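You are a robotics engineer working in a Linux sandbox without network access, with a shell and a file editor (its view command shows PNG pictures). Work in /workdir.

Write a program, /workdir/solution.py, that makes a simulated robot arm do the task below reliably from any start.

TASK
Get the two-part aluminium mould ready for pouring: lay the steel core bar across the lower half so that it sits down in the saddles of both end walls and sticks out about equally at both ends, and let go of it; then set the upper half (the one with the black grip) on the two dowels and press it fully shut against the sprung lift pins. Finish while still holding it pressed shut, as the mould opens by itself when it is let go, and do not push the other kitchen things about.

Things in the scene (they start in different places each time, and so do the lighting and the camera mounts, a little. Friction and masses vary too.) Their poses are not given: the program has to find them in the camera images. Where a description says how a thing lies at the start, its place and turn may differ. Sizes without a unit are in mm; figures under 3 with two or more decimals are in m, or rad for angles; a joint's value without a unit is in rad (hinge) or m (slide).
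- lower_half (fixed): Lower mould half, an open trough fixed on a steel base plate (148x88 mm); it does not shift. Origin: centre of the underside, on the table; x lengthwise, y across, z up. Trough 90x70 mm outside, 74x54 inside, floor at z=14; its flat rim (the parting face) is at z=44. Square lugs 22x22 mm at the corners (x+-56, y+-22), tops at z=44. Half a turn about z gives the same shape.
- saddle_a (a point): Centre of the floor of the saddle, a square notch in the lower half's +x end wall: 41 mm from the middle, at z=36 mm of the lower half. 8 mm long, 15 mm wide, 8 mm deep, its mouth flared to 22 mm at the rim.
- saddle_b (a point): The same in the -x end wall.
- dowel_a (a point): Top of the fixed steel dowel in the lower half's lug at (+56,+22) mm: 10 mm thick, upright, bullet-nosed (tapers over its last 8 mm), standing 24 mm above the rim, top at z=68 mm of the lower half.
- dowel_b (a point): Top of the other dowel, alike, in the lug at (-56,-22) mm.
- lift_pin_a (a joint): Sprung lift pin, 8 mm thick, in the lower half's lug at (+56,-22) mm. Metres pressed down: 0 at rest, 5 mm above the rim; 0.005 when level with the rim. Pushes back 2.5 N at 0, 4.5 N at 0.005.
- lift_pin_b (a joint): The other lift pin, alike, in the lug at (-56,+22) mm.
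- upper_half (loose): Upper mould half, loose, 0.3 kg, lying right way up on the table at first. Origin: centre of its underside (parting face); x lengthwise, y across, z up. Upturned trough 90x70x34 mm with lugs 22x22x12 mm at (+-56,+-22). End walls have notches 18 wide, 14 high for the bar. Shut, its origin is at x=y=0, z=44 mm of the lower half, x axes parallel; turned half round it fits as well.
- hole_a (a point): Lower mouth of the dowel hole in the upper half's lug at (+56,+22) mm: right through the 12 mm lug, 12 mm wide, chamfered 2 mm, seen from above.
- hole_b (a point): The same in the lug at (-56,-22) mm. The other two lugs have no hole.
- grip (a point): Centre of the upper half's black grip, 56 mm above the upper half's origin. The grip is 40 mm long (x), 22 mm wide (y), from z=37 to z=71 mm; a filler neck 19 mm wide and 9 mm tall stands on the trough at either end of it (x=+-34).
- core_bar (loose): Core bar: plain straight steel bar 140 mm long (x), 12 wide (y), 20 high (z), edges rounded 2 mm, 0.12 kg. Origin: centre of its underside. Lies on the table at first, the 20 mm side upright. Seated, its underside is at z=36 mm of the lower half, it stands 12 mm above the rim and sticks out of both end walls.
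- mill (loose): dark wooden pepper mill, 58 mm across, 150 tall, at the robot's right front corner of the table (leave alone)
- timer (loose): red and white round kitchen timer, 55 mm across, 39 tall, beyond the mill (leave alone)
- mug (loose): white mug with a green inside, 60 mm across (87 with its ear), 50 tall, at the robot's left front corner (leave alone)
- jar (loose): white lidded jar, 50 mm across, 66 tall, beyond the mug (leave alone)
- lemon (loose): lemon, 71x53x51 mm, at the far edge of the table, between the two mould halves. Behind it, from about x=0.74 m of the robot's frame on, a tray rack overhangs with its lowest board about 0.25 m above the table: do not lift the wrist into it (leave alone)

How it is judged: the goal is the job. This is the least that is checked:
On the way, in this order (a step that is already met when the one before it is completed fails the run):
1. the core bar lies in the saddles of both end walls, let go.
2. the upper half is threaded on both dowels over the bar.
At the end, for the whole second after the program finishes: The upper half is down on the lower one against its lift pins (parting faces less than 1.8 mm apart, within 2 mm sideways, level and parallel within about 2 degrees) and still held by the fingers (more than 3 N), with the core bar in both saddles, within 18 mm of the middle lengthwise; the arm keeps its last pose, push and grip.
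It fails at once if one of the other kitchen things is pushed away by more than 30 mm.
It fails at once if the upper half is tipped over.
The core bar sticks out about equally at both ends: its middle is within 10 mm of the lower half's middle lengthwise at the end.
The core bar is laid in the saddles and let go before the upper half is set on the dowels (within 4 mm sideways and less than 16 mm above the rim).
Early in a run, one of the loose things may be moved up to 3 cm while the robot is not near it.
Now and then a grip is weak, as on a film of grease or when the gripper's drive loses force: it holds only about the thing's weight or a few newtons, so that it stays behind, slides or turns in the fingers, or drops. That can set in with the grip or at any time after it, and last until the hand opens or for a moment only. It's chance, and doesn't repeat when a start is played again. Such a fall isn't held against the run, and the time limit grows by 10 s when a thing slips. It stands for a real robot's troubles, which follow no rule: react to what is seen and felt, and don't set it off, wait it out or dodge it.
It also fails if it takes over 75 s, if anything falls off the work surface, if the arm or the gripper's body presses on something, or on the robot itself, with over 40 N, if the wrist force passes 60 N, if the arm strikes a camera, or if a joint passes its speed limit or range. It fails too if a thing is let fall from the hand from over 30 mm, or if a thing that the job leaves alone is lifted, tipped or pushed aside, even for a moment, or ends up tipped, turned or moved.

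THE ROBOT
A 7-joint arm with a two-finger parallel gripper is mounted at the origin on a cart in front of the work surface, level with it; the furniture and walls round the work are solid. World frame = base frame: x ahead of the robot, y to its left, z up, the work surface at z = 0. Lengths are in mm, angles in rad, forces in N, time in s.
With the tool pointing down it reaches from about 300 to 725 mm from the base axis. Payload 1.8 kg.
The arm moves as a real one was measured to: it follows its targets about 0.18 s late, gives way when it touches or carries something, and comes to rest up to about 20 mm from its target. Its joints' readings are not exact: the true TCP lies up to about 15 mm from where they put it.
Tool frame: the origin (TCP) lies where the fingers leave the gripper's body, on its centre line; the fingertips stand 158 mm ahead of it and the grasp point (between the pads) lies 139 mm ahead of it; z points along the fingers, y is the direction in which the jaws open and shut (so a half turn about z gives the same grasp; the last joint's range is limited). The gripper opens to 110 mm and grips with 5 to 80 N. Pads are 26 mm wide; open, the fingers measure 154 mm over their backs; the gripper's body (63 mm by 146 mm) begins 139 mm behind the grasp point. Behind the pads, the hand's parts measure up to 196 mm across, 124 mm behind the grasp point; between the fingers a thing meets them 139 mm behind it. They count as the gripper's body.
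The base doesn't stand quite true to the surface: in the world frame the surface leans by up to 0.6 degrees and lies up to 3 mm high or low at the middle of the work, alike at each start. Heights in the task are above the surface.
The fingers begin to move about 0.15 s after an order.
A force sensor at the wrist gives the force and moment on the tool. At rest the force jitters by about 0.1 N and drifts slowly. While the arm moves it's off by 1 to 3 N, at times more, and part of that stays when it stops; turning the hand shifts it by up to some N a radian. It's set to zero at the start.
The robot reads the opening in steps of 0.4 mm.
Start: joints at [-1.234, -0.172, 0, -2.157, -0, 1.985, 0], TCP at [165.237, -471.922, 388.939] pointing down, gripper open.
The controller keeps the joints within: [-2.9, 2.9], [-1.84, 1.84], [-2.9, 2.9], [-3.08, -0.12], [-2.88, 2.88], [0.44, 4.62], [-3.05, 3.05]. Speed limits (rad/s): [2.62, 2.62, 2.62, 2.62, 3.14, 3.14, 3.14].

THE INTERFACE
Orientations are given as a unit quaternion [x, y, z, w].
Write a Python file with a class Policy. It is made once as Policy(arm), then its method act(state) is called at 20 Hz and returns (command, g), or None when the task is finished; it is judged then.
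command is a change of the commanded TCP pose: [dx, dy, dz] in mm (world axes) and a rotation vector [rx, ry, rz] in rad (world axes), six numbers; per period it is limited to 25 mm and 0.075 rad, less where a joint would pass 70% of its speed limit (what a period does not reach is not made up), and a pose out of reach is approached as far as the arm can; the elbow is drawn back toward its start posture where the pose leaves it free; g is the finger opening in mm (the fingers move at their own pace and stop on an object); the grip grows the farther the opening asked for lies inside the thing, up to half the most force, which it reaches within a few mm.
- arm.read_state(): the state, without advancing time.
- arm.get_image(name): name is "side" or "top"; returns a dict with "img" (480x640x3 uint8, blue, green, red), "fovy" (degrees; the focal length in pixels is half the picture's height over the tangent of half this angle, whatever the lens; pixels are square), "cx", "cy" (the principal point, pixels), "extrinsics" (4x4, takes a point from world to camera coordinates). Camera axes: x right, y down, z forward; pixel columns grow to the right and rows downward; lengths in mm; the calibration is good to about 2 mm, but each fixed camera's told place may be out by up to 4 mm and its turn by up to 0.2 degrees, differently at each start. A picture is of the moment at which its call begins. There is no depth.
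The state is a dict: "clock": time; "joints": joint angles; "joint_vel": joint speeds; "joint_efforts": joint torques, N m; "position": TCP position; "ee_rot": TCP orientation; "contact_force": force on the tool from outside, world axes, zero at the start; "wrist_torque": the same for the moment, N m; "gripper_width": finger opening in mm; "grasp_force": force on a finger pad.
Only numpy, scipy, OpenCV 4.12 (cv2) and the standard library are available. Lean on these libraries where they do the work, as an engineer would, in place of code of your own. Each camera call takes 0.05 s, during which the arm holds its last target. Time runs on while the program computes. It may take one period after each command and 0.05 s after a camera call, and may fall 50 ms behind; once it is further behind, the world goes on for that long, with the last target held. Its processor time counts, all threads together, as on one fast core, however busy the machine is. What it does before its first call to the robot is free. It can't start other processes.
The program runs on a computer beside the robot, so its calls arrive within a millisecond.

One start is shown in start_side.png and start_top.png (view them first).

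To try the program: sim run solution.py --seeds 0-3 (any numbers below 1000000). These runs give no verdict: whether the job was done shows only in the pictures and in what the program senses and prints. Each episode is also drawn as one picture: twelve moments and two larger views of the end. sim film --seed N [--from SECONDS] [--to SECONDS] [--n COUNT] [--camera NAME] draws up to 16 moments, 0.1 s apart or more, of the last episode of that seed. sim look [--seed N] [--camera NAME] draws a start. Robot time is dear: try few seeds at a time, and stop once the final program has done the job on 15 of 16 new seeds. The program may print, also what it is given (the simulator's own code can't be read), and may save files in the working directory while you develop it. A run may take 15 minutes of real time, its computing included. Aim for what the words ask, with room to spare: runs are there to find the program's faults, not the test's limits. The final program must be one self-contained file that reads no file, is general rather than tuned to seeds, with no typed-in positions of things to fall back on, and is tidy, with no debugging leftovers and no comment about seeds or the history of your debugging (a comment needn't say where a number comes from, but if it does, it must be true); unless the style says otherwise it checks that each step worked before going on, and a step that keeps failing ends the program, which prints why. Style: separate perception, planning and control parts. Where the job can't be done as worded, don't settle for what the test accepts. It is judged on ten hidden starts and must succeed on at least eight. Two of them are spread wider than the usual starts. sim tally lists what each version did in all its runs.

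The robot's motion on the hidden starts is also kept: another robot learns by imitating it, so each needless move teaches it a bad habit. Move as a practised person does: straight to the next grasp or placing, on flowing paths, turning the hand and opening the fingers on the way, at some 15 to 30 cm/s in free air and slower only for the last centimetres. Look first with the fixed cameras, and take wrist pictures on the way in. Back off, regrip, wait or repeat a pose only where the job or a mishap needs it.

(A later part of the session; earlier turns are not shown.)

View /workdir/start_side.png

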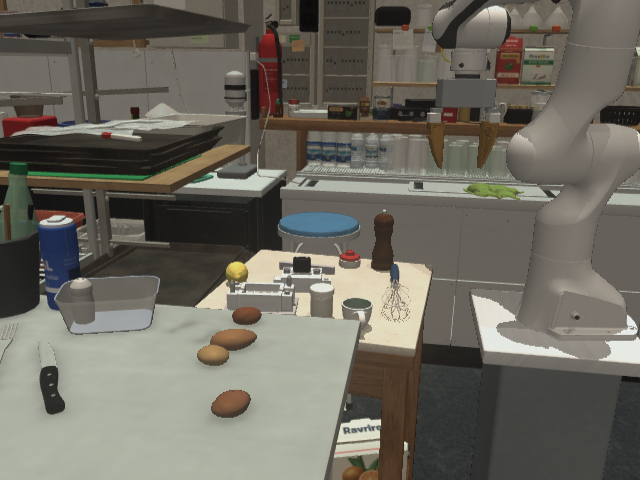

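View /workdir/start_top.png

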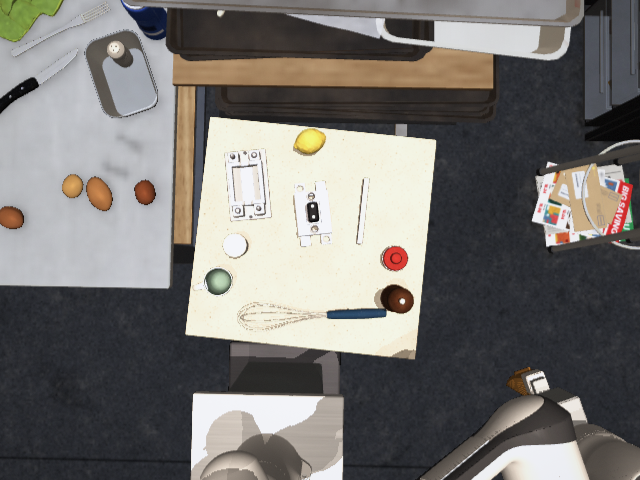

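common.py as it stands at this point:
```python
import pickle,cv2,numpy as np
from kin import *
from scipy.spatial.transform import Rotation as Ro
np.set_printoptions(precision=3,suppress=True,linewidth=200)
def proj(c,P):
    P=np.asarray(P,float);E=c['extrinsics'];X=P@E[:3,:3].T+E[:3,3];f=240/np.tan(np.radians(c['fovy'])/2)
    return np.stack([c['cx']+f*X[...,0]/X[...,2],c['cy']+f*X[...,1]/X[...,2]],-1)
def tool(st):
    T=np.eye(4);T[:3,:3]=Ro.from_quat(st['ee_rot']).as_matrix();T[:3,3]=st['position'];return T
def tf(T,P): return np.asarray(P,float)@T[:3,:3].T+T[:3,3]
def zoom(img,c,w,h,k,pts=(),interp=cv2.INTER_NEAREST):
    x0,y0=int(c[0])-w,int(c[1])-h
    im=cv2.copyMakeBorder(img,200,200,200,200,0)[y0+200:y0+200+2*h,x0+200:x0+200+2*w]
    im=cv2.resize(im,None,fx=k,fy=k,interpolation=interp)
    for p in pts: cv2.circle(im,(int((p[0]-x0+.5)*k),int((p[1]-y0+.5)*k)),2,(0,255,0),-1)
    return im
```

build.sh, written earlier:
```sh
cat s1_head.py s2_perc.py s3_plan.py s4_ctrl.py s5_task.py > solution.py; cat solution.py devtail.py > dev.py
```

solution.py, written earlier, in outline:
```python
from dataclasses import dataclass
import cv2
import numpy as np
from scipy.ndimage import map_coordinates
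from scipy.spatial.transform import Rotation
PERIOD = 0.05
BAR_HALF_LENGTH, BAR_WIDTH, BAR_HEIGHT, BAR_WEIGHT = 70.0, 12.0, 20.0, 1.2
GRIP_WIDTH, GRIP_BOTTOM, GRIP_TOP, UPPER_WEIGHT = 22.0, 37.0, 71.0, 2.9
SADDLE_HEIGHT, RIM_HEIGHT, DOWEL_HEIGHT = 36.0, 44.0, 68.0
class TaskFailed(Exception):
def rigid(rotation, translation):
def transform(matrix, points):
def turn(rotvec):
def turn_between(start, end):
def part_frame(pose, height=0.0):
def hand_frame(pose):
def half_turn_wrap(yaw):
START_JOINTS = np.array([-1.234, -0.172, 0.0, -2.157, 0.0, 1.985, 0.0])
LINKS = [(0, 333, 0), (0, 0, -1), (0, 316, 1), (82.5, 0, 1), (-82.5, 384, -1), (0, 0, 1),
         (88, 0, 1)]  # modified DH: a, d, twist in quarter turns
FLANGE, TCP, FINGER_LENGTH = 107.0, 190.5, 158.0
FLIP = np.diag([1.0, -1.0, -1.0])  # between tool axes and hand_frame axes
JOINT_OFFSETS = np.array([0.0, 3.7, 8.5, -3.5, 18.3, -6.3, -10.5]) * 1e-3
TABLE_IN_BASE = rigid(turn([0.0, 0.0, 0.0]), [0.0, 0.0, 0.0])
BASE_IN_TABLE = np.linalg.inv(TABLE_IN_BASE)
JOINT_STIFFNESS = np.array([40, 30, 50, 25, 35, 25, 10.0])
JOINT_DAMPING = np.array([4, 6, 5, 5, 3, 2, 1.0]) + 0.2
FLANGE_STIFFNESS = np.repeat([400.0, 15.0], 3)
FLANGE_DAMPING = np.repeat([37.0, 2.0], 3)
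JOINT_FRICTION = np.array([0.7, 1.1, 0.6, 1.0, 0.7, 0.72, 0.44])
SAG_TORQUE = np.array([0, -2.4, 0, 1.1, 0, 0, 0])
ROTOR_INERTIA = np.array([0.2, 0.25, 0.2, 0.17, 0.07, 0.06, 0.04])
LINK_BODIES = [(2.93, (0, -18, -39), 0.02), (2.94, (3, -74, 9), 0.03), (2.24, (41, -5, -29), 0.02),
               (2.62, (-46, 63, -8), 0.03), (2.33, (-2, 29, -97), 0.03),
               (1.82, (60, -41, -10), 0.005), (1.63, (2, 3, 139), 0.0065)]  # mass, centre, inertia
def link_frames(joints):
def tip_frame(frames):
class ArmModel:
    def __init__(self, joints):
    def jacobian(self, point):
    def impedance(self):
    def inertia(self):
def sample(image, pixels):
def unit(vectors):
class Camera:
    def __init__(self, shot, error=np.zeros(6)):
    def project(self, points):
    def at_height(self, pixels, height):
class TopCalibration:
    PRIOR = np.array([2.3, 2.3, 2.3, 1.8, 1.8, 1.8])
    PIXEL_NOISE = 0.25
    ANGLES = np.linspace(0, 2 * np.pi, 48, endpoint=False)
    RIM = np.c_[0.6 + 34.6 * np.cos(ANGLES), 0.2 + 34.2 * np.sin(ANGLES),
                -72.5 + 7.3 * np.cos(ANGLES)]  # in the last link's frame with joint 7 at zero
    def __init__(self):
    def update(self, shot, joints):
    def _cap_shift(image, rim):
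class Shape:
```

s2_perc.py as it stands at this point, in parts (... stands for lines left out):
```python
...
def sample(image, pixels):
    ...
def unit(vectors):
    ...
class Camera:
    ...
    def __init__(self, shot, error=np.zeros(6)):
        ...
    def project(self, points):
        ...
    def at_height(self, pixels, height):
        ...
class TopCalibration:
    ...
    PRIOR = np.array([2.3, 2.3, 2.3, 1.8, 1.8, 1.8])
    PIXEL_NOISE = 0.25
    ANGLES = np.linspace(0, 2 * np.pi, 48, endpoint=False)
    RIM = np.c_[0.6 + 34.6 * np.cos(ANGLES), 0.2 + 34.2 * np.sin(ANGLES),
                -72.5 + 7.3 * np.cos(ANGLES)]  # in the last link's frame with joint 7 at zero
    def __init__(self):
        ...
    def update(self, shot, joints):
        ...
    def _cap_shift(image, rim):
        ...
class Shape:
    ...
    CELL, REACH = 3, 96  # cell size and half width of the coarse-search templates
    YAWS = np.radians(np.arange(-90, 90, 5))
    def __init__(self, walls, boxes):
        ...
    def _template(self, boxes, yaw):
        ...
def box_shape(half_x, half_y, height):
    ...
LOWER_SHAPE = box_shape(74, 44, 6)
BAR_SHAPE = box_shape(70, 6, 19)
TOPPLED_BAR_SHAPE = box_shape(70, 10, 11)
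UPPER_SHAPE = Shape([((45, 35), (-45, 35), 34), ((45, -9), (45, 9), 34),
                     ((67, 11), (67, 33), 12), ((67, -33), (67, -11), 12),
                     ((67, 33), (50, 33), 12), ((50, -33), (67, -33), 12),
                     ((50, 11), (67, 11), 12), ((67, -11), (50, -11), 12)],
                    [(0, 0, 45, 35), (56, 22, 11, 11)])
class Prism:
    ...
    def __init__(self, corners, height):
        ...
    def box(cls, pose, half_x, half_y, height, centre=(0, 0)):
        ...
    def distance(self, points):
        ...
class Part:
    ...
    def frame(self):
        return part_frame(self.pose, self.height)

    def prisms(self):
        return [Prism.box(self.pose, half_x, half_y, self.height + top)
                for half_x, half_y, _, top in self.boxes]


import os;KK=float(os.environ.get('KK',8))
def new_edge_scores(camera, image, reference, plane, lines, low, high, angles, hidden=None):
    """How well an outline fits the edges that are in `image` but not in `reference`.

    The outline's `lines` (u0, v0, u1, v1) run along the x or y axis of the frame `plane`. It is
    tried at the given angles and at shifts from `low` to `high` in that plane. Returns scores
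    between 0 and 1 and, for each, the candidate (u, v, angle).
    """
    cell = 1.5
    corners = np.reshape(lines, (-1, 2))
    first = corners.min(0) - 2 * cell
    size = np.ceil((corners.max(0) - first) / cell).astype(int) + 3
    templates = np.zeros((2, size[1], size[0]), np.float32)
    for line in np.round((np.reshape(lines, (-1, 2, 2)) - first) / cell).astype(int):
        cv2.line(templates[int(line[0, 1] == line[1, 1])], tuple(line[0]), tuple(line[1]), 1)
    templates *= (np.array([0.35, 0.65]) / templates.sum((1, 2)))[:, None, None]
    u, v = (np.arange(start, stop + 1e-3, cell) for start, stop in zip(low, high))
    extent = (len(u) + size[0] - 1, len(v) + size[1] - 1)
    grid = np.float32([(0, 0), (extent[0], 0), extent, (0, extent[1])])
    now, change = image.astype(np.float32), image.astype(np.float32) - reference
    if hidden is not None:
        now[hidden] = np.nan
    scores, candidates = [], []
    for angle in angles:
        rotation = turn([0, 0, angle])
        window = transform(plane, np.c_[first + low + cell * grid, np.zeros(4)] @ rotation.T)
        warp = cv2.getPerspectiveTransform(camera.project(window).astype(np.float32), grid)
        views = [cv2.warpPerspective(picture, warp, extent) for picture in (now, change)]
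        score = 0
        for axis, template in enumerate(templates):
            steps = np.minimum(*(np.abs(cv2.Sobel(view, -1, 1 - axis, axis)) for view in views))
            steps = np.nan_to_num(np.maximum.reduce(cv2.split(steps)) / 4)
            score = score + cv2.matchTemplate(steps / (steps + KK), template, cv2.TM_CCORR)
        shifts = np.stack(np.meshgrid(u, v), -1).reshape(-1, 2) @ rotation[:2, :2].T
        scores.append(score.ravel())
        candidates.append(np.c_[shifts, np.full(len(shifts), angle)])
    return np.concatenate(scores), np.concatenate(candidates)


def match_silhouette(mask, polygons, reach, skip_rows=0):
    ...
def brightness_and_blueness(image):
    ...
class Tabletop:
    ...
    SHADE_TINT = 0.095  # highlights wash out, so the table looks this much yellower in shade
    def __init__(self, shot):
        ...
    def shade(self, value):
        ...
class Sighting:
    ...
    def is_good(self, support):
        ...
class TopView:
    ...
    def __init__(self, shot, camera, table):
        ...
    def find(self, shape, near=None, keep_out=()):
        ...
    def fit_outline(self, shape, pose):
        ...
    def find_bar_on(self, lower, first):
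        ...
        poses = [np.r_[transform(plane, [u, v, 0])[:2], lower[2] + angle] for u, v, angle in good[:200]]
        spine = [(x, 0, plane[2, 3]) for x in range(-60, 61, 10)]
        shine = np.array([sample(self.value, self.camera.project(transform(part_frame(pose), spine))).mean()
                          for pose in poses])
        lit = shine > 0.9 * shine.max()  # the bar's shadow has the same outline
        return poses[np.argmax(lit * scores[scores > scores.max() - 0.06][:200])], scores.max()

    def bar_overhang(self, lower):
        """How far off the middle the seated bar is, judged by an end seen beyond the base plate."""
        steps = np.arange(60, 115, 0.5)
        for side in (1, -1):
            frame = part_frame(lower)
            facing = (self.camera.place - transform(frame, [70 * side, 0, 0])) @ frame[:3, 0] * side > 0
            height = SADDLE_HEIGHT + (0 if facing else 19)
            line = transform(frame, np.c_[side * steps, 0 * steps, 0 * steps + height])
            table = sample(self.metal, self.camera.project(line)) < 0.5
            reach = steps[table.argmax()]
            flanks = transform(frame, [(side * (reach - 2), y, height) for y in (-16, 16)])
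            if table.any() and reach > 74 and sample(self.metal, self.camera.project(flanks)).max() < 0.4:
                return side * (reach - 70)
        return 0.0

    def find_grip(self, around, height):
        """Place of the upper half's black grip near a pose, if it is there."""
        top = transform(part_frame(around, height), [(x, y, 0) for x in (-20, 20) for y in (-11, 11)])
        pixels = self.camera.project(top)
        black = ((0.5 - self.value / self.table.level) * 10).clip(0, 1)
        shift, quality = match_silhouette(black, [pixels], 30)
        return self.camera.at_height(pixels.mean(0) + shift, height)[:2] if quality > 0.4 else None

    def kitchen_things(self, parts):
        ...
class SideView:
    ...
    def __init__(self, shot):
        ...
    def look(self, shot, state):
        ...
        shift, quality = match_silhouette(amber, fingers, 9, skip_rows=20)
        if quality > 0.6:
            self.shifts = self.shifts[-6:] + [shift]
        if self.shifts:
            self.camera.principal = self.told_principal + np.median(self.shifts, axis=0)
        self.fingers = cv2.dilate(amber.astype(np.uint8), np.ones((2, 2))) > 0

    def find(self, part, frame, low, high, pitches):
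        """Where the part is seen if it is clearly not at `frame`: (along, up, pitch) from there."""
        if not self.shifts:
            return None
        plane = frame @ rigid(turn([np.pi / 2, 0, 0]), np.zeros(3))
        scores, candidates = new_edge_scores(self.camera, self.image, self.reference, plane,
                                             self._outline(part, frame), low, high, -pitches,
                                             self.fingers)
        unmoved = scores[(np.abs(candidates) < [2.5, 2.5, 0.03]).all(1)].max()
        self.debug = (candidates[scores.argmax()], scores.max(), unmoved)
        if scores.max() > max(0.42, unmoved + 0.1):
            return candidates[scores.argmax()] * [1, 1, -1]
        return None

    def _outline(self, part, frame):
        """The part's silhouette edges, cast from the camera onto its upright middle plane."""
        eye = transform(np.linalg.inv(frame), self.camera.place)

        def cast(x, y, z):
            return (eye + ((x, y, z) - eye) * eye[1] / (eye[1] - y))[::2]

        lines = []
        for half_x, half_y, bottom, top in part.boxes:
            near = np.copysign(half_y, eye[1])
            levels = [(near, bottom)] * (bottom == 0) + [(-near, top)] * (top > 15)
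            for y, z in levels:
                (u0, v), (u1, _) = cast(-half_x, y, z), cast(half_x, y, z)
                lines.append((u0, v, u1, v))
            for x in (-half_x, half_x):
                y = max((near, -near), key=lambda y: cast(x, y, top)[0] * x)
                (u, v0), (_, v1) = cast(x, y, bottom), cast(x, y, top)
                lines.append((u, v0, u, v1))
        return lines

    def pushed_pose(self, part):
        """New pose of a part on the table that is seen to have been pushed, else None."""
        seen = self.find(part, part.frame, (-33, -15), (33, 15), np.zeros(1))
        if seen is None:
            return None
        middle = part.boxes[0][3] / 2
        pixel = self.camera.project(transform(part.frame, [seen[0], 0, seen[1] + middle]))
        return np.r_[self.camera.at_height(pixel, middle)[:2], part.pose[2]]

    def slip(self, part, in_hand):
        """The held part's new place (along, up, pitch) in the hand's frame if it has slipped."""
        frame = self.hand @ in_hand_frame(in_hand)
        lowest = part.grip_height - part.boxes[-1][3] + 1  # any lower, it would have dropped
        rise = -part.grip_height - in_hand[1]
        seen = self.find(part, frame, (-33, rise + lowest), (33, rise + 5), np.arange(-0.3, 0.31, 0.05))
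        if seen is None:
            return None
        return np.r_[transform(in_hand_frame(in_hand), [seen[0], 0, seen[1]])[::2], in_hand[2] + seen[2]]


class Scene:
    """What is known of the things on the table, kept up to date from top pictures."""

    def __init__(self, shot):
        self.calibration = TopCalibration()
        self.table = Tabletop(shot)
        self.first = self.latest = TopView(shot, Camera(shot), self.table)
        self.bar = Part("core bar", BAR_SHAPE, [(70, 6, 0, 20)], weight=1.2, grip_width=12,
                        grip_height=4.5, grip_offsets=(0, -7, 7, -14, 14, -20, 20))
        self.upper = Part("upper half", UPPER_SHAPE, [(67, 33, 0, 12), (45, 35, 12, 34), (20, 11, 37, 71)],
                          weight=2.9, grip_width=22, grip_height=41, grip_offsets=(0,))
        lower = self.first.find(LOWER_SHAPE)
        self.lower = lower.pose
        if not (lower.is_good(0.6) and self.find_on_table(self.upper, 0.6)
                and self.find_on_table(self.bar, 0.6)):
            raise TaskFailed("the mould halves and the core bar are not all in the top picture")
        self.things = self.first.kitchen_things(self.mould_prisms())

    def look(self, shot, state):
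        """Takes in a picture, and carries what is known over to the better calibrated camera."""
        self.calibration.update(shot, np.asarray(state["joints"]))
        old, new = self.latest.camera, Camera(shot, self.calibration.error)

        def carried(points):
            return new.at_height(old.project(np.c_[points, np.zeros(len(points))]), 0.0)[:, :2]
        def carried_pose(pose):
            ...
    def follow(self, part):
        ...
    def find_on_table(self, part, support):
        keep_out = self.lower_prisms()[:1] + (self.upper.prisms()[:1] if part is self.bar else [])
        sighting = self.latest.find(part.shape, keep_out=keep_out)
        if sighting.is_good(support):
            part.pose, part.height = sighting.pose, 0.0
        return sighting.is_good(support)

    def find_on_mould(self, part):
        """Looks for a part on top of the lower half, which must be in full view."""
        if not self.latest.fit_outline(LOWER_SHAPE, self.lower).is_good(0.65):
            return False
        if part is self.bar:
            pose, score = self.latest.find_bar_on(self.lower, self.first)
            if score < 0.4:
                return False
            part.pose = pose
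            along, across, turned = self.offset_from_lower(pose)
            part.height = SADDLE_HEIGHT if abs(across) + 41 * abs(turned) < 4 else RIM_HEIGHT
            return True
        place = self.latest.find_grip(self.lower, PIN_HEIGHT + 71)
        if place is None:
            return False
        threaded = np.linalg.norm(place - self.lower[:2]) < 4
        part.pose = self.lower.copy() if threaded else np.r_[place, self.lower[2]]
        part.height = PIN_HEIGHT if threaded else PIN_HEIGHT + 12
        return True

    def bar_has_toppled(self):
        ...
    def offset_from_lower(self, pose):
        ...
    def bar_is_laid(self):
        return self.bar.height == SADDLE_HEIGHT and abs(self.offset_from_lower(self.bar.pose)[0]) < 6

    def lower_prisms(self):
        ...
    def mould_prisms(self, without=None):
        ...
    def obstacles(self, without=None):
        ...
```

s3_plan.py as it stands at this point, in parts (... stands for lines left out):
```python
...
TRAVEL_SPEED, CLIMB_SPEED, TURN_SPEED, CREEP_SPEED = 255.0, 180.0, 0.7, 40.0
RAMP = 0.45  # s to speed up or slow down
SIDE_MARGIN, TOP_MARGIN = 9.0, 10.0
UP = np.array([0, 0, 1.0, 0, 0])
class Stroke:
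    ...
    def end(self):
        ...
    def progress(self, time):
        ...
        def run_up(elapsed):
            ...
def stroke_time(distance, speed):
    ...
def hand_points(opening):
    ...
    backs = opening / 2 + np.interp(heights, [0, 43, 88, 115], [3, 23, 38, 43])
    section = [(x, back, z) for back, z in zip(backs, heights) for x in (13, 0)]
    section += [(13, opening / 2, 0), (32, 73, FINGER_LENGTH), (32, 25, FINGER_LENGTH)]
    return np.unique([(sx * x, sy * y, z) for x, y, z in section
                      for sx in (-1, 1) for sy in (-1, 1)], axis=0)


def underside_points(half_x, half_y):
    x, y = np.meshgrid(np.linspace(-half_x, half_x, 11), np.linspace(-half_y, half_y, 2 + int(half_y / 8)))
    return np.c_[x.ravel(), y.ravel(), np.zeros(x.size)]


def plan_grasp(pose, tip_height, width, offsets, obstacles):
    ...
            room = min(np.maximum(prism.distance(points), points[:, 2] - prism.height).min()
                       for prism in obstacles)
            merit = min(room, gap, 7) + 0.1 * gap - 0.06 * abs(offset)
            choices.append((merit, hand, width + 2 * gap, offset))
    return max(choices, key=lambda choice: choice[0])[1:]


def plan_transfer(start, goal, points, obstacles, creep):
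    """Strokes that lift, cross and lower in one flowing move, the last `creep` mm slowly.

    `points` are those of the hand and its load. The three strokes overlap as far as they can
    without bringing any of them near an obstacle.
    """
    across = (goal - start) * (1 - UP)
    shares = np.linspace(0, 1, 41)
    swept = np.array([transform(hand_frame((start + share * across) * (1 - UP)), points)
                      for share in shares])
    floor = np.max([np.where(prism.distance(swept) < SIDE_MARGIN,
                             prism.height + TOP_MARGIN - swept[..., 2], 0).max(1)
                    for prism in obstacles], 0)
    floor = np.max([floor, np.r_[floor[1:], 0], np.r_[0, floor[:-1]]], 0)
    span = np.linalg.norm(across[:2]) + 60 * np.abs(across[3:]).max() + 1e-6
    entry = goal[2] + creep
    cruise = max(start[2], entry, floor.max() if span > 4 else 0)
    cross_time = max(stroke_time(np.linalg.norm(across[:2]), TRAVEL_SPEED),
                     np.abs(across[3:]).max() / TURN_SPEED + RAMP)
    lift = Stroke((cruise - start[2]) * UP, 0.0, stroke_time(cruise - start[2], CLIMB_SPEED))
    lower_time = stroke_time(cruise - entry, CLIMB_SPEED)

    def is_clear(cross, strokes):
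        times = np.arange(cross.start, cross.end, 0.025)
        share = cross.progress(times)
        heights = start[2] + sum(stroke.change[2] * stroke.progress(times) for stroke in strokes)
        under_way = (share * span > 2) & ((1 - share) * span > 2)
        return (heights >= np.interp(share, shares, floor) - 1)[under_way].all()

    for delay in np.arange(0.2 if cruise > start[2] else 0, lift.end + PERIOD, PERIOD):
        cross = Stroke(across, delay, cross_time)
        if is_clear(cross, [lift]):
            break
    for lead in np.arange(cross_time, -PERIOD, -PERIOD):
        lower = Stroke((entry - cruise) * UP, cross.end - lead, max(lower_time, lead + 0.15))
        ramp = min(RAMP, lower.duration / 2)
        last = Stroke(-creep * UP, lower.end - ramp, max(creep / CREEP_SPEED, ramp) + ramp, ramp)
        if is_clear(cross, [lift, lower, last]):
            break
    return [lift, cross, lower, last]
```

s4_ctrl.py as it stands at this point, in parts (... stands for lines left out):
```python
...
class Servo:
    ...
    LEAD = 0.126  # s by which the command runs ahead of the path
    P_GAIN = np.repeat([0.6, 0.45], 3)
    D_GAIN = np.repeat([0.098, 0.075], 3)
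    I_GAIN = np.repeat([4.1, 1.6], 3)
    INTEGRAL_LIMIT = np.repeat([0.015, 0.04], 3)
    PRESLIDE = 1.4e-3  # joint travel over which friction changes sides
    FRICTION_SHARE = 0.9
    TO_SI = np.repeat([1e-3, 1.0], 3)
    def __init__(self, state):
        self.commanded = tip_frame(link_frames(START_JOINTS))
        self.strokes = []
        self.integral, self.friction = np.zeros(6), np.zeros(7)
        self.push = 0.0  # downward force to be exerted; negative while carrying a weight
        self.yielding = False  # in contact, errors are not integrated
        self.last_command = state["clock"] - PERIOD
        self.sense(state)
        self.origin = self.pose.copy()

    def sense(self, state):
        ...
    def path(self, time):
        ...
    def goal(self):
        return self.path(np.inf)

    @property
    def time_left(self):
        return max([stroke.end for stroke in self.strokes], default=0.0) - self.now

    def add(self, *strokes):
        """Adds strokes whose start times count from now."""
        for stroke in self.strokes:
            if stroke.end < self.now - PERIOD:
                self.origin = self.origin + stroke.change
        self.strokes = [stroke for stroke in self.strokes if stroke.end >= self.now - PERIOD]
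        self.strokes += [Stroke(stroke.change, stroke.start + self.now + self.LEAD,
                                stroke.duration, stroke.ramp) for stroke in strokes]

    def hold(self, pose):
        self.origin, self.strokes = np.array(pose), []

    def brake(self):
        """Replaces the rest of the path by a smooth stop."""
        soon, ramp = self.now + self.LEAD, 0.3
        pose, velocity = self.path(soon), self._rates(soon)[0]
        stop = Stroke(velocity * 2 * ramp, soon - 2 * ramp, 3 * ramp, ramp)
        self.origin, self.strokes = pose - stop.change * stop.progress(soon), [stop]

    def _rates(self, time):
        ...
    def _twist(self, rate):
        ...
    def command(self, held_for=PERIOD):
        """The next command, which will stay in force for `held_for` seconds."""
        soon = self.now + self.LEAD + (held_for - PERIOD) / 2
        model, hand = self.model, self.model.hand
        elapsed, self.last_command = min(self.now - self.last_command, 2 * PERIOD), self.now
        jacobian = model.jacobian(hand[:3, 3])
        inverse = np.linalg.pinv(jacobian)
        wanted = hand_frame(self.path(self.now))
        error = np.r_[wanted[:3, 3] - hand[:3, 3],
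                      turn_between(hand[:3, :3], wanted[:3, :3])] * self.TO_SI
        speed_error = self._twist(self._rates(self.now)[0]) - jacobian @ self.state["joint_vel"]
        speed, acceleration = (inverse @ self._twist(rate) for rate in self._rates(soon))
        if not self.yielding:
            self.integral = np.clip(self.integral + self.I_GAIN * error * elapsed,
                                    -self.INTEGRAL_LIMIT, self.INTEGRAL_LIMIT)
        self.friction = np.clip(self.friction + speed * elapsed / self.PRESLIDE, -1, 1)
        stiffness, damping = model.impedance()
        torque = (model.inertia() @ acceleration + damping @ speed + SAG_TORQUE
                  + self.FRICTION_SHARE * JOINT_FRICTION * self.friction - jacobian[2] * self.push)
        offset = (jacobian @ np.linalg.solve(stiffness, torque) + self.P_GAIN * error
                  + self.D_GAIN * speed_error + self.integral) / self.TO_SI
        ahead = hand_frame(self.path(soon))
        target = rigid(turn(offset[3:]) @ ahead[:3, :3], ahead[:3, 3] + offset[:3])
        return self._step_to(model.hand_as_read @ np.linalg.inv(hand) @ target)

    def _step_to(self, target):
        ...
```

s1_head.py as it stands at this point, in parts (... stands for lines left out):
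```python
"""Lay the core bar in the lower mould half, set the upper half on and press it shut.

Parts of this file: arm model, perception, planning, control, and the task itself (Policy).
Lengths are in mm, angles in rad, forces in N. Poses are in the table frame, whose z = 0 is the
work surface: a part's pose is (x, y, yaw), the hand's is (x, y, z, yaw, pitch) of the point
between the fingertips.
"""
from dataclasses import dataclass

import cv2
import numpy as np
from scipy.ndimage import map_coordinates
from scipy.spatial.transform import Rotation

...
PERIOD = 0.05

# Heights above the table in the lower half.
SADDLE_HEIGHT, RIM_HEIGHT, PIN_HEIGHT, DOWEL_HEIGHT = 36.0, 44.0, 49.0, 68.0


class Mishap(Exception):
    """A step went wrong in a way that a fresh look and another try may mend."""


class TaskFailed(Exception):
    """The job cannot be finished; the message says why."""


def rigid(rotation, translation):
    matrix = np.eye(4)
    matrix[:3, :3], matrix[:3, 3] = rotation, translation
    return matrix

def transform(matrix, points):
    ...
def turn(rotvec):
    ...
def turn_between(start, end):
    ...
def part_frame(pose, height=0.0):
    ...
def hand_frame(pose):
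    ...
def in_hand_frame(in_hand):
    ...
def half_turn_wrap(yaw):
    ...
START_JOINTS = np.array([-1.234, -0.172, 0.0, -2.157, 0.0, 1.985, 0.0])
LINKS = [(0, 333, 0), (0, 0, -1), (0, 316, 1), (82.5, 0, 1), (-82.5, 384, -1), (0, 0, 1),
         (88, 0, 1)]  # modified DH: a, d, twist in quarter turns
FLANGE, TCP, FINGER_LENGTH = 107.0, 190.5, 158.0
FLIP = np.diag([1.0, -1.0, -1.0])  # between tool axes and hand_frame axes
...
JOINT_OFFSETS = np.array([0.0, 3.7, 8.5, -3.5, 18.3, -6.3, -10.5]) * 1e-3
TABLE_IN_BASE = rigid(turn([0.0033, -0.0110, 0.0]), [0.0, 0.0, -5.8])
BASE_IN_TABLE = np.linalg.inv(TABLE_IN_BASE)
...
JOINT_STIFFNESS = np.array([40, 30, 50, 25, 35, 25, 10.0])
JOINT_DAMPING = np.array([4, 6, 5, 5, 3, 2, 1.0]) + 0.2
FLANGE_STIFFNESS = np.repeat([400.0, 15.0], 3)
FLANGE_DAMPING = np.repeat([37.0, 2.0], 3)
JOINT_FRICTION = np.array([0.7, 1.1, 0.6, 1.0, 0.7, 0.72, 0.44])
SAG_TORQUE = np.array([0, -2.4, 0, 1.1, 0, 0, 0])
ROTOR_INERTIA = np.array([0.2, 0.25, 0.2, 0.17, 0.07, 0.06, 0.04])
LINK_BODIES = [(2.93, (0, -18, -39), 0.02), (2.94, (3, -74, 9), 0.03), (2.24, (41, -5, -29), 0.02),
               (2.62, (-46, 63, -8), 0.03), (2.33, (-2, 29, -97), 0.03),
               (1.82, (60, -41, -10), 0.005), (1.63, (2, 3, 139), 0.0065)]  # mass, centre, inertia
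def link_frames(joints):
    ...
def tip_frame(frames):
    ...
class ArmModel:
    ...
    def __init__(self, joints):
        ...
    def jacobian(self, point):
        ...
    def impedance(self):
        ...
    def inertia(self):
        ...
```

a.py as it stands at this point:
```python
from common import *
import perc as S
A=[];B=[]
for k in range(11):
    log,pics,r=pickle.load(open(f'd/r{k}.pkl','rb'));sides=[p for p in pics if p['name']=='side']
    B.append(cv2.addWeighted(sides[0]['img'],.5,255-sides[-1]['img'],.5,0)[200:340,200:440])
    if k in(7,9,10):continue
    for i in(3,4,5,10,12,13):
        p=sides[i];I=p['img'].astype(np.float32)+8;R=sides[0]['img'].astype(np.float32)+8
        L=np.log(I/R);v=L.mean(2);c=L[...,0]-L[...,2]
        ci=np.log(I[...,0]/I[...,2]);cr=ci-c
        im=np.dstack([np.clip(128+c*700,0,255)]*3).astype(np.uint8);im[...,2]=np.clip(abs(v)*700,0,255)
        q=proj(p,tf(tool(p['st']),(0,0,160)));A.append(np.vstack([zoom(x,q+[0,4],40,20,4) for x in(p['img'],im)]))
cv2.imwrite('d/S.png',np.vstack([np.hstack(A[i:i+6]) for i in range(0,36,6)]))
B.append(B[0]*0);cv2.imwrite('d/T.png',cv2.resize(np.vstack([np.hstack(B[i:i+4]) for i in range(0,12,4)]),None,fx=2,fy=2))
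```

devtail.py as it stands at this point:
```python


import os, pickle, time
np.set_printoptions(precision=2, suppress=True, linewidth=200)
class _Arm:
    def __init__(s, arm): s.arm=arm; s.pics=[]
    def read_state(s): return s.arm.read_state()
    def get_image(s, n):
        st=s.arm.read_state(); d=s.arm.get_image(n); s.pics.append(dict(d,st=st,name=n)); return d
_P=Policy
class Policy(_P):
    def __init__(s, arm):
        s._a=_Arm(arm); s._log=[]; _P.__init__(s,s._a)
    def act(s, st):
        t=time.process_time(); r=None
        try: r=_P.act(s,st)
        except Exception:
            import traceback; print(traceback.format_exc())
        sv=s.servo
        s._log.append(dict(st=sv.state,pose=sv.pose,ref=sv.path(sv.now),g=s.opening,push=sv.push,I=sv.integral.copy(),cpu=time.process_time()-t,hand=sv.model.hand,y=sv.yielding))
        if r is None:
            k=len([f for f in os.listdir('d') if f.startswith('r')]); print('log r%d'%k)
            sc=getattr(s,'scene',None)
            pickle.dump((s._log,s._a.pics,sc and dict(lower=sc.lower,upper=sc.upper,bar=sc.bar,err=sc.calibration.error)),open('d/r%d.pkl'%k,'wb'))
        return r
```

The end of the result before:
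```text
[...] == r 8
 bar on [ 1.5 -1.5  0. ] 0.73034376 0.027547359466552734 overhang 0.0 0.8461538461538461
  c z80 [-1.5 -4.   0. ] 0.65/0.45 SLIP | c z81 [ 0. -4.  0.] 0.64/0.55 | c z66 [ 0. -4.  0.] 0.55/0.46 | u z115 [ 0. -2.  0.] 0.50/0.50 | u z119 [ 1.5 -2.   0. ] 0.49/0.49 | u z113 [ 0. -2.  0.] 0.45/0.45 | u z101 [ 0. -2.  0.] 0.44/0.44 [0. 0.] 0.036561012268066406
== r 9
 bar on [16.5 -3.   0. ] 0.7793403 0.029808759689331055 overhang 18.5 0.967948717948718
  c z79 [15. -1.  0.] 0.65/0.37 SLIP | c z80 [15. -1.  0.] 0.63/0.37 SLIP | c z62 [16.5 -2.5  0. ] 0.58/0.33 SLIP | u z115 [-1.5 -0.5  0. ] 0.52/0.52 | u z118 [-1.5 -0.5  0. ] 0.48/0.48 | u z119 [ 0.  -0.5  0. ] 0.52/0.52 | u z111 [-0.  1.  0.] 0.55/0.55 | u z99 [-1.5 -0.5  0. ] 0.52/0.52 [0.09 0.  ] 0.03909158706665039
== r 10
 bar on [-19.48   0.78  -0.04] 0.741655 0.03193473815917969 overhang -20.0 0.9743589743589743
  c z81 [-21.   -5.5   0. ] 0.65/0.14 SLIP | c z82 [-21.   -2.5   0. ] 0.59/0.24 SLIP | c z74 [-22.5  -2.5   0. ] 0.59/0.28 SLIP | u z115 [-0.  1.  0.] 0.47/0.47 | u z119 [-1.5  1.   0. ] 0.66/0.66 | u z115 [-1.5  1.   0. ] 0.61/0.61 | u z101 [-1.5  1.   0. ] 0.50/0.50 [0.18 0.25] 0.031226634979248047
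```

```bash
cd /workdir; python3 - <<'E'
s=open('s2_perc.py').read()
s=s.replace("import os;KK=float(os.environ.get('KK',8))\n","").replace("steps + KK","steps + 8")
a=s.index("    def bar_overhang");b=s.index("    def find_grip");s=s[:a]+s[b:]
a=s.index("    def find(self, part, frame, low");b=s.index("    def _outline")
s=s[:a]+'''    def slip(self, part, in_hand):
        """The held part's new (along, up, pitch) in the hand's frame if it has slipped, else None."""
        held = in_hand_frame(in_hand)
        lowest, highest = 1 - part.boxes[-1][3] - in_hand[1], 5 - part.grip_height - in_hand[1]
        seen, score, unmoved = self._search(part, self.hand @ held, self.reference, lowest, highest,
                                            np.arange(-0.3, 0.31, 0.05))
        if not self.shifts or score < max(0.45, unmoved + 0.08):
            return None
        return np.r_[transform(held, [seen[0], 0, seen[1]])[::2], in_hand[2] + seen[2]]

    def pushed_pose(self, part):
        """New pose of a part on the table that is seen to have been pushed, else None."""
        seen, score, _ = self._search(part, part.frame, self.reference, -15, 15, np.zeros(1))
        still_there = self._search(part, part.frame, 0, -3, 3, np.zeros(1))[2]
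        self.debug = (seen, score, still_there)
        if not self.shifts or score < max(0.42, still_there + 0.08):
            return None
        middle = part.boxes[-1][3] / 2
        pixel = self.camera.project(transform(part.frame, [seen[0], 0, seen[1] + middle]))
        return np.r_[self.camera.at_height(pixel, middle)[:2], part.pose[2]]

    def _search(self, part, frame, reference, lowest, highest, pitches):
        """Best (along, up, pitch) of the part from `frame`, its score, and the score of staying."""
        plane = frame @ rigid(turn([np.pi / 2, 0, 0]), np.zeros(3))
        scores, candidates = new_edge_scores(self.camera, self.image, reference, plane,
                                             self._outline(part, frame), (-33, lowest), (33, highest),
                                             -pitches, self.fingers)
        staying = (np.abs(candidates) < [3.5, 4.2, 0.06]).all(1)
        return candidates[scores.argmax()] * [1, 1, -1], scores.max(), scores[staying].max(initial=0)

'''+s[b:]
a=s.index("    def pushed_pose",s.index("    def _outline"));b=s.index("class Scene:");s=s[:a].rstrip()+"\n\n\n"+s[b:]
s=s.replace('''        """Looks for a part on top of the lower half, which must be in full view."""
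        if not self.latest.fit_outline(LOWER_SHAPE, self.lower).is_good(0.65):
            return False
''','''        """Looks for a part on top of the lower half."""
''').replace("    def find_on_mould",'''    def sees_lower(self):
        return self.latest.fit_outline(LOWER_SHAPE, self.lower).is_good(0.75)

    def find_on_mould''').replace("if score < 0.4:","if score < 0.55:").replace("along, across, turned =","_, across, turned =").replace("41 * abs(turned) < 4 ","41 * abs(turned) < 6.5 ").replace("(self.bar.pose)[0]) < 6","(self.bar.pose)[0]) < 7.6")
open('s2_perc.py','w').write(s)

s=open('s3_plan.py').read()
a=s.index("def underside_points");b=s.index("def plan_transfer")
s=s[:a]+'''def loaded_hand_points(part, in_hand):
    half_x, half_y = np.max(part.boxes, 0)[:2]
    x, y = np.meshgrid(np.linspace(-half_x, half_x, 11), np.linspace(-half_y, half_y, 2 + int(half_y / 8)))
    underside = transform(in_hand_frame(in_hand), np.c_[x.ravel(), y.ravel(), np.zeros(x.size)])
    return np.vstack([hand_points(part.grip_width), underside])


@dataclass
class Grasp:
    hand: np.ndarray
    opening: float
    offset: float  # of the hand along the part


def plan_grasp(part, obstacles, previous=None):
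    """A grasp that is centred and wide open, unless a neighbour of the part is in the way."""
    tips = max(part.height + part.grip_height, RIM_HEIGHT + 2 if part.height else 0)
    neighbours = [prism for prism in obstacles if prism.distance(part.pose) > 0]
    choices = []
    for offset in part.grip_offsets:
        hand = np.r_[transform(part.frame, [offset, 0, 0])[:2], tips, part.pose[2], 0]
        for gap in (12, 9, 6, 4):
            grasp = Grasp(hand, part.grip_width + 2 * gap, offset)
            points = transform(hand_frame(hand), hand_points(grasp.opening))
            room = min(np.maximum(prism.distance(points), points[:, 2] - prism.height).min()
                       for prism in neighbours)
            merit = min(room, gap + 1, 7) + 0.1 * gap - 0.06 * abs(offset)
            choices.append((merit + 0.5 * (previous is not None and offset == previous.offset), grasp))
    return max(choices, key=lambda choice: choice[0])[1]


def plan_placing(pose, height, in_hand):
    """The hand pose that puts a held part level at a pose and height."""
    hand = part_frame(pose, height) @ np.linalg.inv(in_hand_frame(in_hand))
    return np.r_[hand[:3, 3], pose[2], -in_hand[2]]


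def plan_standing_aside(hand):
    """A pose swung about the base, so that the top camera sees the place under the hand."""
    bearing = np.arctan2(hand[1], hand[0])
    swing = 0.45 if bearing < -0.2 else -0.7
    return np.r_[500 * np.cos(bearing + swing), 500 * np.sin(bearing + swing), 150, hand[3], 0]


'''+s[b:]
s=s.replace("    entry = goal[2] + creep\n","    if span <= 4:\n        creep = np.clip(start[2] - goal[2], 0, creep)\n    entry = goal[2] + creep\n")
s=s.replace("""    for delay in np.arange(0.2 if cruise > start[2] else 0, lift.end + PERIOD, PERIOD):
""","""    if span <= 4:
        return [Stroke(goal - start, 0.0, stroke_time(goal[2] - start[2], 1.5 * CREEP_SPEED))]
    for delay in np.arange(0.2 if cruise > start[2] else 0, lift.end + PERIOD, PERIOD):
""")
s=s.replace("    if span <= 4:\n        creep = np.clip(start[2] - goal[2], 0, creep)\n","")
x="""    if span <= 4:
        return [Stroke(goal - start, 0.0, stroke_time(goal[2] - start[2], 1.5 * CREEP_SPEED))]
"""
y="    span = np.linalg.norm(across[:2]) + 60 * np.abs(across[3:]).max() + 1e-6\n"
s=s.replace(x,"").replace(y,"").replace("    shares = np.linspace(0, 1, 41)",y.replace(" + 1e-6","")+x+"    shares = np.linspace(0, 1, 41)").replace("floor.max() if span > 4 else 0)","floor.max())")
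open('s3_plan.py','w').write(s)

s=open('s4_ctrl.py').read()
s=s.replace("soon, ramp = self.now + self.LEAD, 0.3\n","soon = self.now + self.LEAD\n").replace("def brake(self):","def brake(self, ramp=RAMP):")
s=s.replace("""        self.origin, self.strokes = pose - stop.change * stop.progress(soon), [stop]
""","""        self.origin = pose - stop.change * stop.progress(soon)
        self.strokes = [stop] if velocity.any() else []
""")
s=s.replace("        self.sense(state)\n","        self.free_forces = deque([np.zeros(3)], maxlen=9)\n        self.sense(state)\n")
s=s.replace("    def add(self","""    @property
    def lag(self):
        \"\"\"How far the fingertips are from the path.\"\"\"
        return (self.pose - self.path(self.now))[:3]

    @property
    def force(self):
        \"\"\"Force on the hand beyond what the drifting sensor read when last moving freely.\"\"\"
        return self.state["contact_force"] - np.median(self.free_forces, axis=0)

    def add(self""")
s=s.replace("        jacobian = model.jacobian(hand[:3, 3])\n","""        if self.push <= 0 and self.lag[2] < 1 and not (self.yielding and self.force[2] > 2):
            self.free_forces.append(np.array(self.state["contact_force"]))
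        jacobian = model.jacobian(hand[:3, 3])
""")
open('s4_ctrl.py','w').write(s)
s=open('s1_head.py').read().replace("from dataclasses","from collections import deque\nfrom dataclasses")
s=s.replace('''another try may mend."""
''','''another try may mend."""

    def __init__(self, message, lost=None):
        super().__init__(message)
        self.lost = lost  # the part that has to be looked for, if any
''')
open('s1_head.py','w').write(s)
E
cat > s5_task.py <<'E'
# ======================================================================================
# The task
# ======================================================================================

FIRM_GRIP = 20.0  # pad force below which a grip counts as weak; a sound one gives 40
PRESS_FORCE, THREADING_FORCE = 15.0, 5.0
LOOK_INTERVAL = 0.25
MOST_MISHAPS, LAST_RETRY_TIME = 6, 62.0


class Policy:
    """Runs the task's steps, which are generators that yield once per control period."""

    def __init__(self, arm):
        self.arm = arm
        self.servo = self.scene = self.side = None
        self.opening = 110.0
        self.picture_follows = False
        self.in_hand = np.zeros(3)
        self.bar_seen_laid = self.bar_felt_laid = False
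        self.steps = self.do_task()

    def act(self, state):
        if self.servo is None:
            self.servo = Servo(state)
        self.servo.sense(state)
        try:
            next(self.steps)
        except StopIteration:
            return None
        except TaskFailed as reason:
            print(f"Giving up at {self.servo.now:.1f} s: {reason}.")
            return None
        self.servo.sense(self.arm.read_state())
        return self.servo.command(PERIOD * (1 + self.picture_follows)), self.opening

    def do_task(self):
        self.side = SideView(self.arm.get_image("side"))
        self.scene = Scene(self.arm.get_image("top"))
        home = self.servo.goal
        yield
        for mishaps in range(1, MOST_MISHAPS + 1):
            try:
                if not self.scene.bar_is_laid():
                    yield from self.lay_bar()
                yield from self.close_mould()
                return
            except Mishap as mishap:
                print(f"{self.servo.now:.1f} s: {mishap}.")
                self.servo.brake(0.2)
                self.servo.push, self.servo.yielding = 0.0, False
                if mishaps == MOST_MISHAPS or self.servo.now > LAST_RETRY_TIME:
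                    yield from self.wait(0.5)
                    raise TaskFailed(f"too many mishaps, the last being that {mishap}")
                if mishap.lost:
                    yield from self.search(mishap.lost, home)

    # ---- the two halves of the job ----

    def lay_bar(self):
        scene, bar = self.scene, self.scene.bar
        yield from self.reach_for(bar)
        yield from self.grip(bar)
        gripped_as = self.in_hand
        yield from self.carry(bar, scene.lower, SADDLE_HEIGHT)
        gap = self.held_height() - SADDLE_HEIGHT
        self.bar_felt_laid = abs(gap) < 3 and self.grip_is_firm() and self.in_hand is gripped_as
        self.bar_seen_laid = False
        yield from self.release(bar, scene.lower, SADDLE_HEIGHT)
        print(f"{self.servo.now:.1f} s: core bar let go {gap:+.1f} mm from the saddles' floor.")

    def close_mould(self):
        scene, upper = self.scene, self.scene.upper
        yield from self.reach_for(upper)
        if not (self.bar_seen_laid or self.bar_felt_laid):
            raise Mishap("the core bar may not be seated", lost=scene.bar)
        yield from self.grip(upper)
        for attempt, nudge in enumerate([(0, 0), (0, 5), (0, -5), (5, 0), (-5, 0)]):
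            if attempt or upper.height != PIN_HEIGHT:
                place = transform(part_frame(scene.lower), [*nudge, 0])
                yield from self.carry(upper, np.r_[place[:2], scene.lower[2]], PIN_HEIGHT)
            if (yield from self.press()):
                return
            if self.is_threaded():
                break
            print(f"{self.servo.now:.1f} s: the upper half is caught on a dowel.")
        yield from self.put_back(upper)
        self.bar_seen_laid = self.bar_felt_laid = False
        raise Mishap("the mould would not shut", lost=upper)

    # ---- steps ----

    def reach_for(self, part):
        """Brings the open fingers down around a part, watching on the way whether it stays put."""
        servo, scene = self.servo, self.scene
        grasp = plan_grasp(part, scene.obstacles(without=part))
        self.move(grasp.hand, hand_points(grasp.opening), scene.obstacles(), creep=16)
        next_look = servo.now + LOOK_INTERVAL
        while servo.time_left > 0.25:
            distance = np.linalg.norm((servo.pose - grasp.hand)[:2])
            if servo.pose[2] > DOWEL_HEIGHT or distance < 5:
                self.opening = grasp.opening
            if self.is_blocked():
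                raise Mishap(f"the fingers met something on the way to the {part.name}", lost=part)
            if servo.now >= next_look and servo.time_left > 0.9:
                yield from self.watch_table(part)
                grasp = plan_grasp(part, scene.obstacles(without=part), grasp)
                change = grasp.hand - servo.goal
                if np.abs(change * [1, 1, 1, 60, 60]).max() > 8:
                    self.move(grasp.hand, hand_points(grasp.opening), scene.obstacles(), creep=16)
                else:
                    servo.add(Stroke(change, 0.0, 0.5))
                next_look = servo.now + LOOK_INTERVAL
            yield

    def watch_table(self, wanted):
        """One look at the parts on the table, and at the laid bar once it comes into view."""
        scene = self.scene
        scene.look(*(yield from self.picture("top")))
        in_sight = [part for part in (scene.bar, scene.upper) if part.height or scene.follow(part)]
        if wanted is scene.upper and not (wanted.height or self.bar_seen_laid) and scene.sees_lower():
            self.check_bar()
        if not any(part is wanted for part in in_sight):
            yield
            self.side.look(*(yield from self.picture("side")))
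            pushed = self.side.pushed_pose(wanted)
            if pushed is not None:
                print(f"{self.servo.now:.1f} s: the side camera saw the {wanted.name} move.")
                wanted.pose = pushed

    def check_bar(self):
        scene = self.scene
        if not scene.find_on_mould(scene.bar):
            raise Mishap("the core bar is not on the lower half", lost=scene.bar)
        if not scene.bar_is_laid():
            raise Mishap("the core bar is off the middle or out of a saddle")
        self.bar_seen_laid = True
        print(f"{self.servo.now:.1f} s: core bar seen in the saddles, "
              f"{scene.offset_from_lower(scene.bar.pose)[0]:+.1f} mm off the middle.")

    def grip(self, part):
        servo = self.servo
        for _ in range(3):
            self.opening = 0.0
            yield from self.wait(0.7, until=self.grip_is_firm)
            yield
            width = servo.state["gripper_width"]
            if not part.grip_width - 4 < width < part.grip_width + 3:
                yield from self.open_to(max(width, part.grip_width) + 12)
                raise Mishap(f"the fingers shut to {width:.0f} mm at the {part.name}", lost=part)
            if self.grip_is_firm():
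                place = transform(np.linalg.inv(servo.model.hand), part.frame[:3, 3])
                self.in_hand = np.array([place[0], place[2], 0.0])
                return
            print(f"{servo.now:.1f} s: weak grip on the {part.name}, gripping again.")
            yield from self.open_to(part.grip_width + 10)
        raise Mishap(f"the grip on the {part.name} stays weak")

    def carry(self, part, pose, height, returning=False):
        """Takes the held part to a place and lowers it until it touches, allowing for slips."""
        servo, scene = self.servo, self.scene
        pick_up = servo.pose.copy()

        def set_off():
            self.move(plan_placing(pose, height - 3, self.in_hand), loaded_hand_points(part, self.in_hand),
                      scene.obstacles(without=part), creep=22 if part is scene.upper else 15)

        set_off()
        servo.push, servo.yielding = -part.weight, False
        next_look, suspicion = servo.now, None
        while servo.time_left > -0.15:
            self.check_held(part)
            arrived = np.linalg.norm((servo.pose - servo.goal)[:2]) < 5
            clearance = self.held_height() - height
            servo.yielding = arrived and clearance < 14
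            if arrived and clearance < 25 and servo.lag[2] > 1 and servo.force[2] > 2.5:
                break
            if returning:
                if self.is_blocked():
                    break
            elif not self.grip_is_firm() and np.linalg.norm((servo.pose - pick_up)[:2]) < 20 and not arrived:
                yield from self.put_back(part)
                raise Mishap(f"the grip on the {part.name} went weak")
            elif self.is_blocked():
                if arrived:
                    break
                yield from self.put_back(part)
                raise Mishap(f"the {part.name} met something on its way", lost=part)
            elif servo.now >= next_look and self.held_height() > max(35, height + 14 if arrived else 0):
                self.side.look(*(yield from self.picture("side")))
                slip = self.side.slip(part, self.in_hand)
                if slip is not None and suspicion is not None \
                        and np.abs((slip - suspicion) * [1, 1, 50]).max() < 5:
                    self.in_hand, slip = slip, None
                    print(f"{servo.now:.1f} s: the {part.name} has slipped to {self.in_hand.round(2)}.")
                    set_off()
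                suspicion = slip
                next_look = servo.now + (LOOK_INTERVAL if slip is None else 0)
            yield
        servo.hold(np.r_[servo.pose[:4], servo.goal[4]])

    def put_back(self, part):
        yield from self.carry(part, part.pose, part.height, returning=True)
        yield from self.release(part, part.pose, part.height)

    def release(self, part, pose, height):
        self.servo.push = 0.0
        yield from self.open_to(part.grip_width + 14)
        self.servo.yielding = False
        part.pose, part.height = pose.copy(), height

    def press(self):
        """Presses the upper half down from where it touched; says whether the mould is shut."""
        servo, upper = self.servo, self.scene.upper
        servo.yielding = True
        target, start = servo.goal, servo.now
        lowest = RIM_HEIGHT + upper.boxes[-1][2] - 2  # the fingertips would be on the trough
        heights = deque(maxlen=6)
        touched_at = None
        while servo.now < start + (3.0 if self.is_threaded() else 1.2):
            self.check_held(upper)
            if self.is_threaded():
                if not self.grip_is_firm():
                    yield from self.release(upper, self.scene.lower, PIN_HEIGHT)
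                    raise Mishap("the grip went weak on the dowels")
                if touched_at is None and servo.force[2] > 2.5:
                    touched_at = servo.pose[2]
            servo.push = min(servo.push + 1.5, PRESS_FORCE if self.is_threaded() else THREADING_FORCE)
            target[2] = max(min(target[2], servo.pose[2]), target[2] - 1.5, lowest)
            servo.hold(target)
            heights.append(servo.pose[2])
            if servo.push == PRESS_FORCE and np.ptp(heights) < 0.25 and servo.force[2] > 13:
                gap, travel = self.held_height() - RIM_HEIGHT, touched_at - servo.pose[2]
                print(f"{servo.now:.1f} s: pressing with {servo.force[2]:.0f} N, {travel:.1f} mm below "
                      f"the first touch and {gap:+.1f} mm from the shut height.")
                return gap < 1.5 or travel > 3.5
            yield
        return False

    def search(self, part, home):
        """Moves the arm out of the top camera's way until a lost part is seen lying still."""
        servo, scene = self.servo, self.scene
        somewhere_below = Prism.box(servo.pose[[0, 1, 3]], 70, 40, 60 + part.boxes[-1][3])
        obstacles = scene.obstacles(without=part) + [somewhere_below]
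        self.opening = max(self.opening, part.grip_width + 14)
        last_seen = None
        for goal in (plan_standing_aside(servo.pose), home):
            self.move(goal, hand_points(self.opening), obstacles, creep=0)
            while servo.time_left > -0.8 * (goal is home or last_seen is not None):
                yield from self.wait(0.15)
                scene.look(*(yield from self.picture("top")))
                clear = goal is home and servo.time_left < 0
                found = (scene.find_on_table(part, 0.6 if clear else 0.8)
                         or ((clear or scene.sees_lower()) and scene.find_on_mould(part)))
                if found and last_seen is not None and np.abs(part.pose - last_seen).max() < 3:
                    self.bar_seen_laid = scene.bar_is_laid() if part is scene.bar else False
                    return
                last_seen = part.pose if found else None
                yield
        if part is scene.bar and scene.bar_has_toppled():
            raise TaskFailed("the core bar lies on its side, in which it does not fit the saddles")
        raise TaskFailed(f"the {part.name} does not lie where it can be picked up")

    # ---- small pieces ----

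    def move(self, goal, points, obstacles, creep):
        """Blends whatever the hand is doing into a move to a goal."""
        self.servo.brake()
        self.servo.add(*plan_transfer(self.servo.goal, goal, points, obstacles, creep))

    def picture(self, camera):
        """Takes a picture after a command that allows for the pause it causes."""
        self.picture_follows = True
        yield
        self.picture_follows = False
        state = self.arm.read_state()
        return self.arm.get_image(camera), state

    def wait(self, duration, until=lambda: False):
        end = self.servo.now + duration
        while self.servo.now < end - PERIOD / 2 and not until():
            yield

    def open_to(self, opening):
        self.opening = opening
        yield from self.wait(0.8, until=lambda: self.servo.state["gripper_width"] > opening - 8)

    def check_held(self, part):
        if self.servo.state["gripper_width"] < part.grip_width - 5:
            if part is self.scene.upper and np.linalg.norm(self.servo.pose[:2] - self.scene.lower[:2]) < 120:
                self.bar_seen_laid = False
            raise Mishap(f"the {part.name} slipped out of the fingers", lost=part)

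    def grip_is_firm(self):
        return self.servo.state["grasp_force"] > FIRM_GRIP

    def is_blocked(self):
        lag, force = self.servo.lag, self.servo.force
        return (lag[2] > 3 and force[2] > 5) or np.linalg.norm(force) > 14

    def is_threaded(self):
        return self.held_height() < PIN_HEIGHT + 7

    def held_height(self):
        """Height of the held part's underside."""
        return transform(self.servo.model.hand, in_hand_frame(self.in_hand)[:3, 3])[2]
E
sed -i 's/upper=sc.upper,bar=sc.bar/upper=sc.upper.pose,bar=sc.bar.pose/' devtail.py; sh build.sh; cat > ts2.py <<'E'
from common import *
import solution as S
np.set_printoptions(precision=2)
for k in range(11):
    log,pics,r=pickle.load(open(f'd/r{k}.pkl','rb'));tops=[p for p in pics if p['name']=='top'];sides=[p for p in pics if p['name']=='side']
    sc=S.Scene(tops[0]);o=[]
    for p in tops[1:]:
        sc.look(p,p['st'])
        if p['st']['clock']<4 and sc.sees_lower():o.append(sc.latest.find_bar_on(sc.lower,sc.first)[1])
    print(k,'empty',np.array(o),'true moves',(r['bar']-sc.bar.pose)[:2],(r['upper']-sc.upper.pose)[:2])
    sv=S.SideView(sides[0])
    for p in sides[2:5]:sv.look(p,p['st'])
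    for part,ps in((sc.bar,sides[1:2]),(sc.upper,sides[3:8:2])):
      for p in ps:
        sv.look(p,p['st']);q=sv.pushed_pose(part);print('   ',part.name,sv.debug[0],'%.2f %.2f'%sv.debug[1:],None if q is None else q-part.pose)
E
OMP_NUM_THREADS=1 python3 ts2.py
```

```text
0 empty [0.34 0.42 0.38 0.32 0.31 0.4 ] true moves [-0.1  -0.03] [-0.08 -0.04]
    core bar [-1.5 -1.5  0. ] 0.48 0.57 None
    upper half [-33.  -3.   0.] 0.31 0.40 None
    upper half [-33.   -7.5   0. ] 0.18 0.40 None
    upper half [-31.5  -1.5   0. ] 0.16 0.39 None
1 empty [0.32 0.25 0.36 0.35 0.22 0.09] true moves [-0.21 -0.32] [ 0.13 -0.14]
    core bar [ 1.5 -1.5  0. ] 0.39 0.53 None
    upper half [-33.   6.   0.] 0.13 0.60 None
    upper half [-30.   9.   0.] 0.18 0.61 None
    upper half [-27.   10.5   0. ] 0.20 0.61 None
2 empty [0.1  0.13 0.14 0.28] true moves [-0.02 -0.12] [0.13 0.03]
    core bar [ 0.  -1.5  0. ] 0.44 0.67 None
    upper half [-31.5  10.5   0. ] 0.15 0.43 None
    upper half [-33.  15.   0.] 0.13 0.43 None
    upper half [-33.  15.   0.] 0.14 0.43 None
3 empty [0.09 0.11 0.1  0.09 0.16 0.33] true moves [-0.07 -0.08] [-0.1 -0.1]
    core bar [ 0. -6.  0.] 0.35 0.54 None
    upper half [24. -6.  0.] 0.26 0.49 None
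    upper half [ 3.  -1.5  0. ] 0.09 0.73 None
    upper half [ 0.  -1.5  0. ] 0.09 0.73 None
4 empty [0.11 0.11 0.11 0.1  0.25] true moves [-0.01 -0.15] [ 9.31 26.99]
    core bar [-1.5  0.   0. ] 0.39 0.54 None
    upper half [ 16.5 -13.5   0. ] 0.52 0.20 [ 7.23 38.84  0.  ]
    upper half [15. -9.  0.] 0.22 0.22 None
    upper half [ 13.5 -10.5   0. ] 0.22 0.15 None
5 empty [0.08 0.19 0.15 0.32] true moves [ 0.05 -0.13] [ 0.06 -0.07]
    core bar [ 0.  -1.5  0. ] 0.46 0.62 None
    upper half [-4.5 -1.5  0. ] 0.38 0.55 None
    upper half [10.5 -9.   0. ] 0.32 0.22 None
    upper half [-1.5 -1.5  0. ] 0.17 0.35 None
6 empty [0.09 0.09 0.09 0.33 0.37] true moves [ 17.71 -14.23] [ 0.1  -0.04]
    core bar [16.5  6.   0. ] 0.68 0.38 [ 19.67 -14.43   0.  ]
    upper half [-1.5  0.   0. ] 0.26 0.51 None
    upper half [-1.5  0.   0. ] 0.22 0.53 None
    upper half [-1.5 13.5  0. ] 0.22 0.53 None
7 empty [0.08 0.22 0.36 0.39] true moves [-0.14  0.03] [23.15  8.18]
    core bar [-1.5 -1.5  0. ] 0.51 0.56 None
    upper half [22.5 -4.5  0. ] 0.49 0.34 [18.92 13.18  0.  ]
    upper half [22.5 -4.5  0. ] 0.49 0.34 [18.92 13.18  0.  ]
    upper half [22.5 -4.5  0. ] 0.49 0.34 [18.92 13.18  0.  ]
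8 empty [0.38 0.3  0.36 0.42 0.36] true moves [-0.12 -0.05] [-14.07  10.47]
    core bar [-6.  -4.5  0. ] 0.41 0.40 None
    upper half [-13.5  -7.5   0. ] 0.51 0.25 [-17.48  22.92   0.  ]
    upper half [-12.  -9.   0.] 0.54 0.30 [-16.8   27.44   0.  ]
    upper half [-12.  -9.   0.] 0.56 0.29 [-16.8   27.44   0.  ]
9 empty [0.28 0.29 0.29 0.28 0.29 0.36] true moves [0.22 5.66] [-0.21 -0.14]
    core bar [-24.  15.   0.] 0.45 0.34 [-17.67 -35.54   0.  ]
    upper half [-12. -15.   0.] 0.21 0.44 None
    upper half [-33.  -6.   0.] 0.18 0.53 None
    upper half [-1.5 -6.   0. ] 0.10 0.53 None
10 empty [0.12 0.11 0.11 0.2  0.32 0.33] true moves [-13.2   19.78] [0.31 0.3 ]
    core bar [-13.5 -10.5   0. ] 0.60 0.24 [-15.84  29.07   0.  ]
    upper half [-1.5 -3.   0. ] 0.08 0.56 None
    upper half [22.5 15.   0. ] 0.08 0.56 None
    upper half [22.5 15.   0. ] 0.08 0.56 None
```

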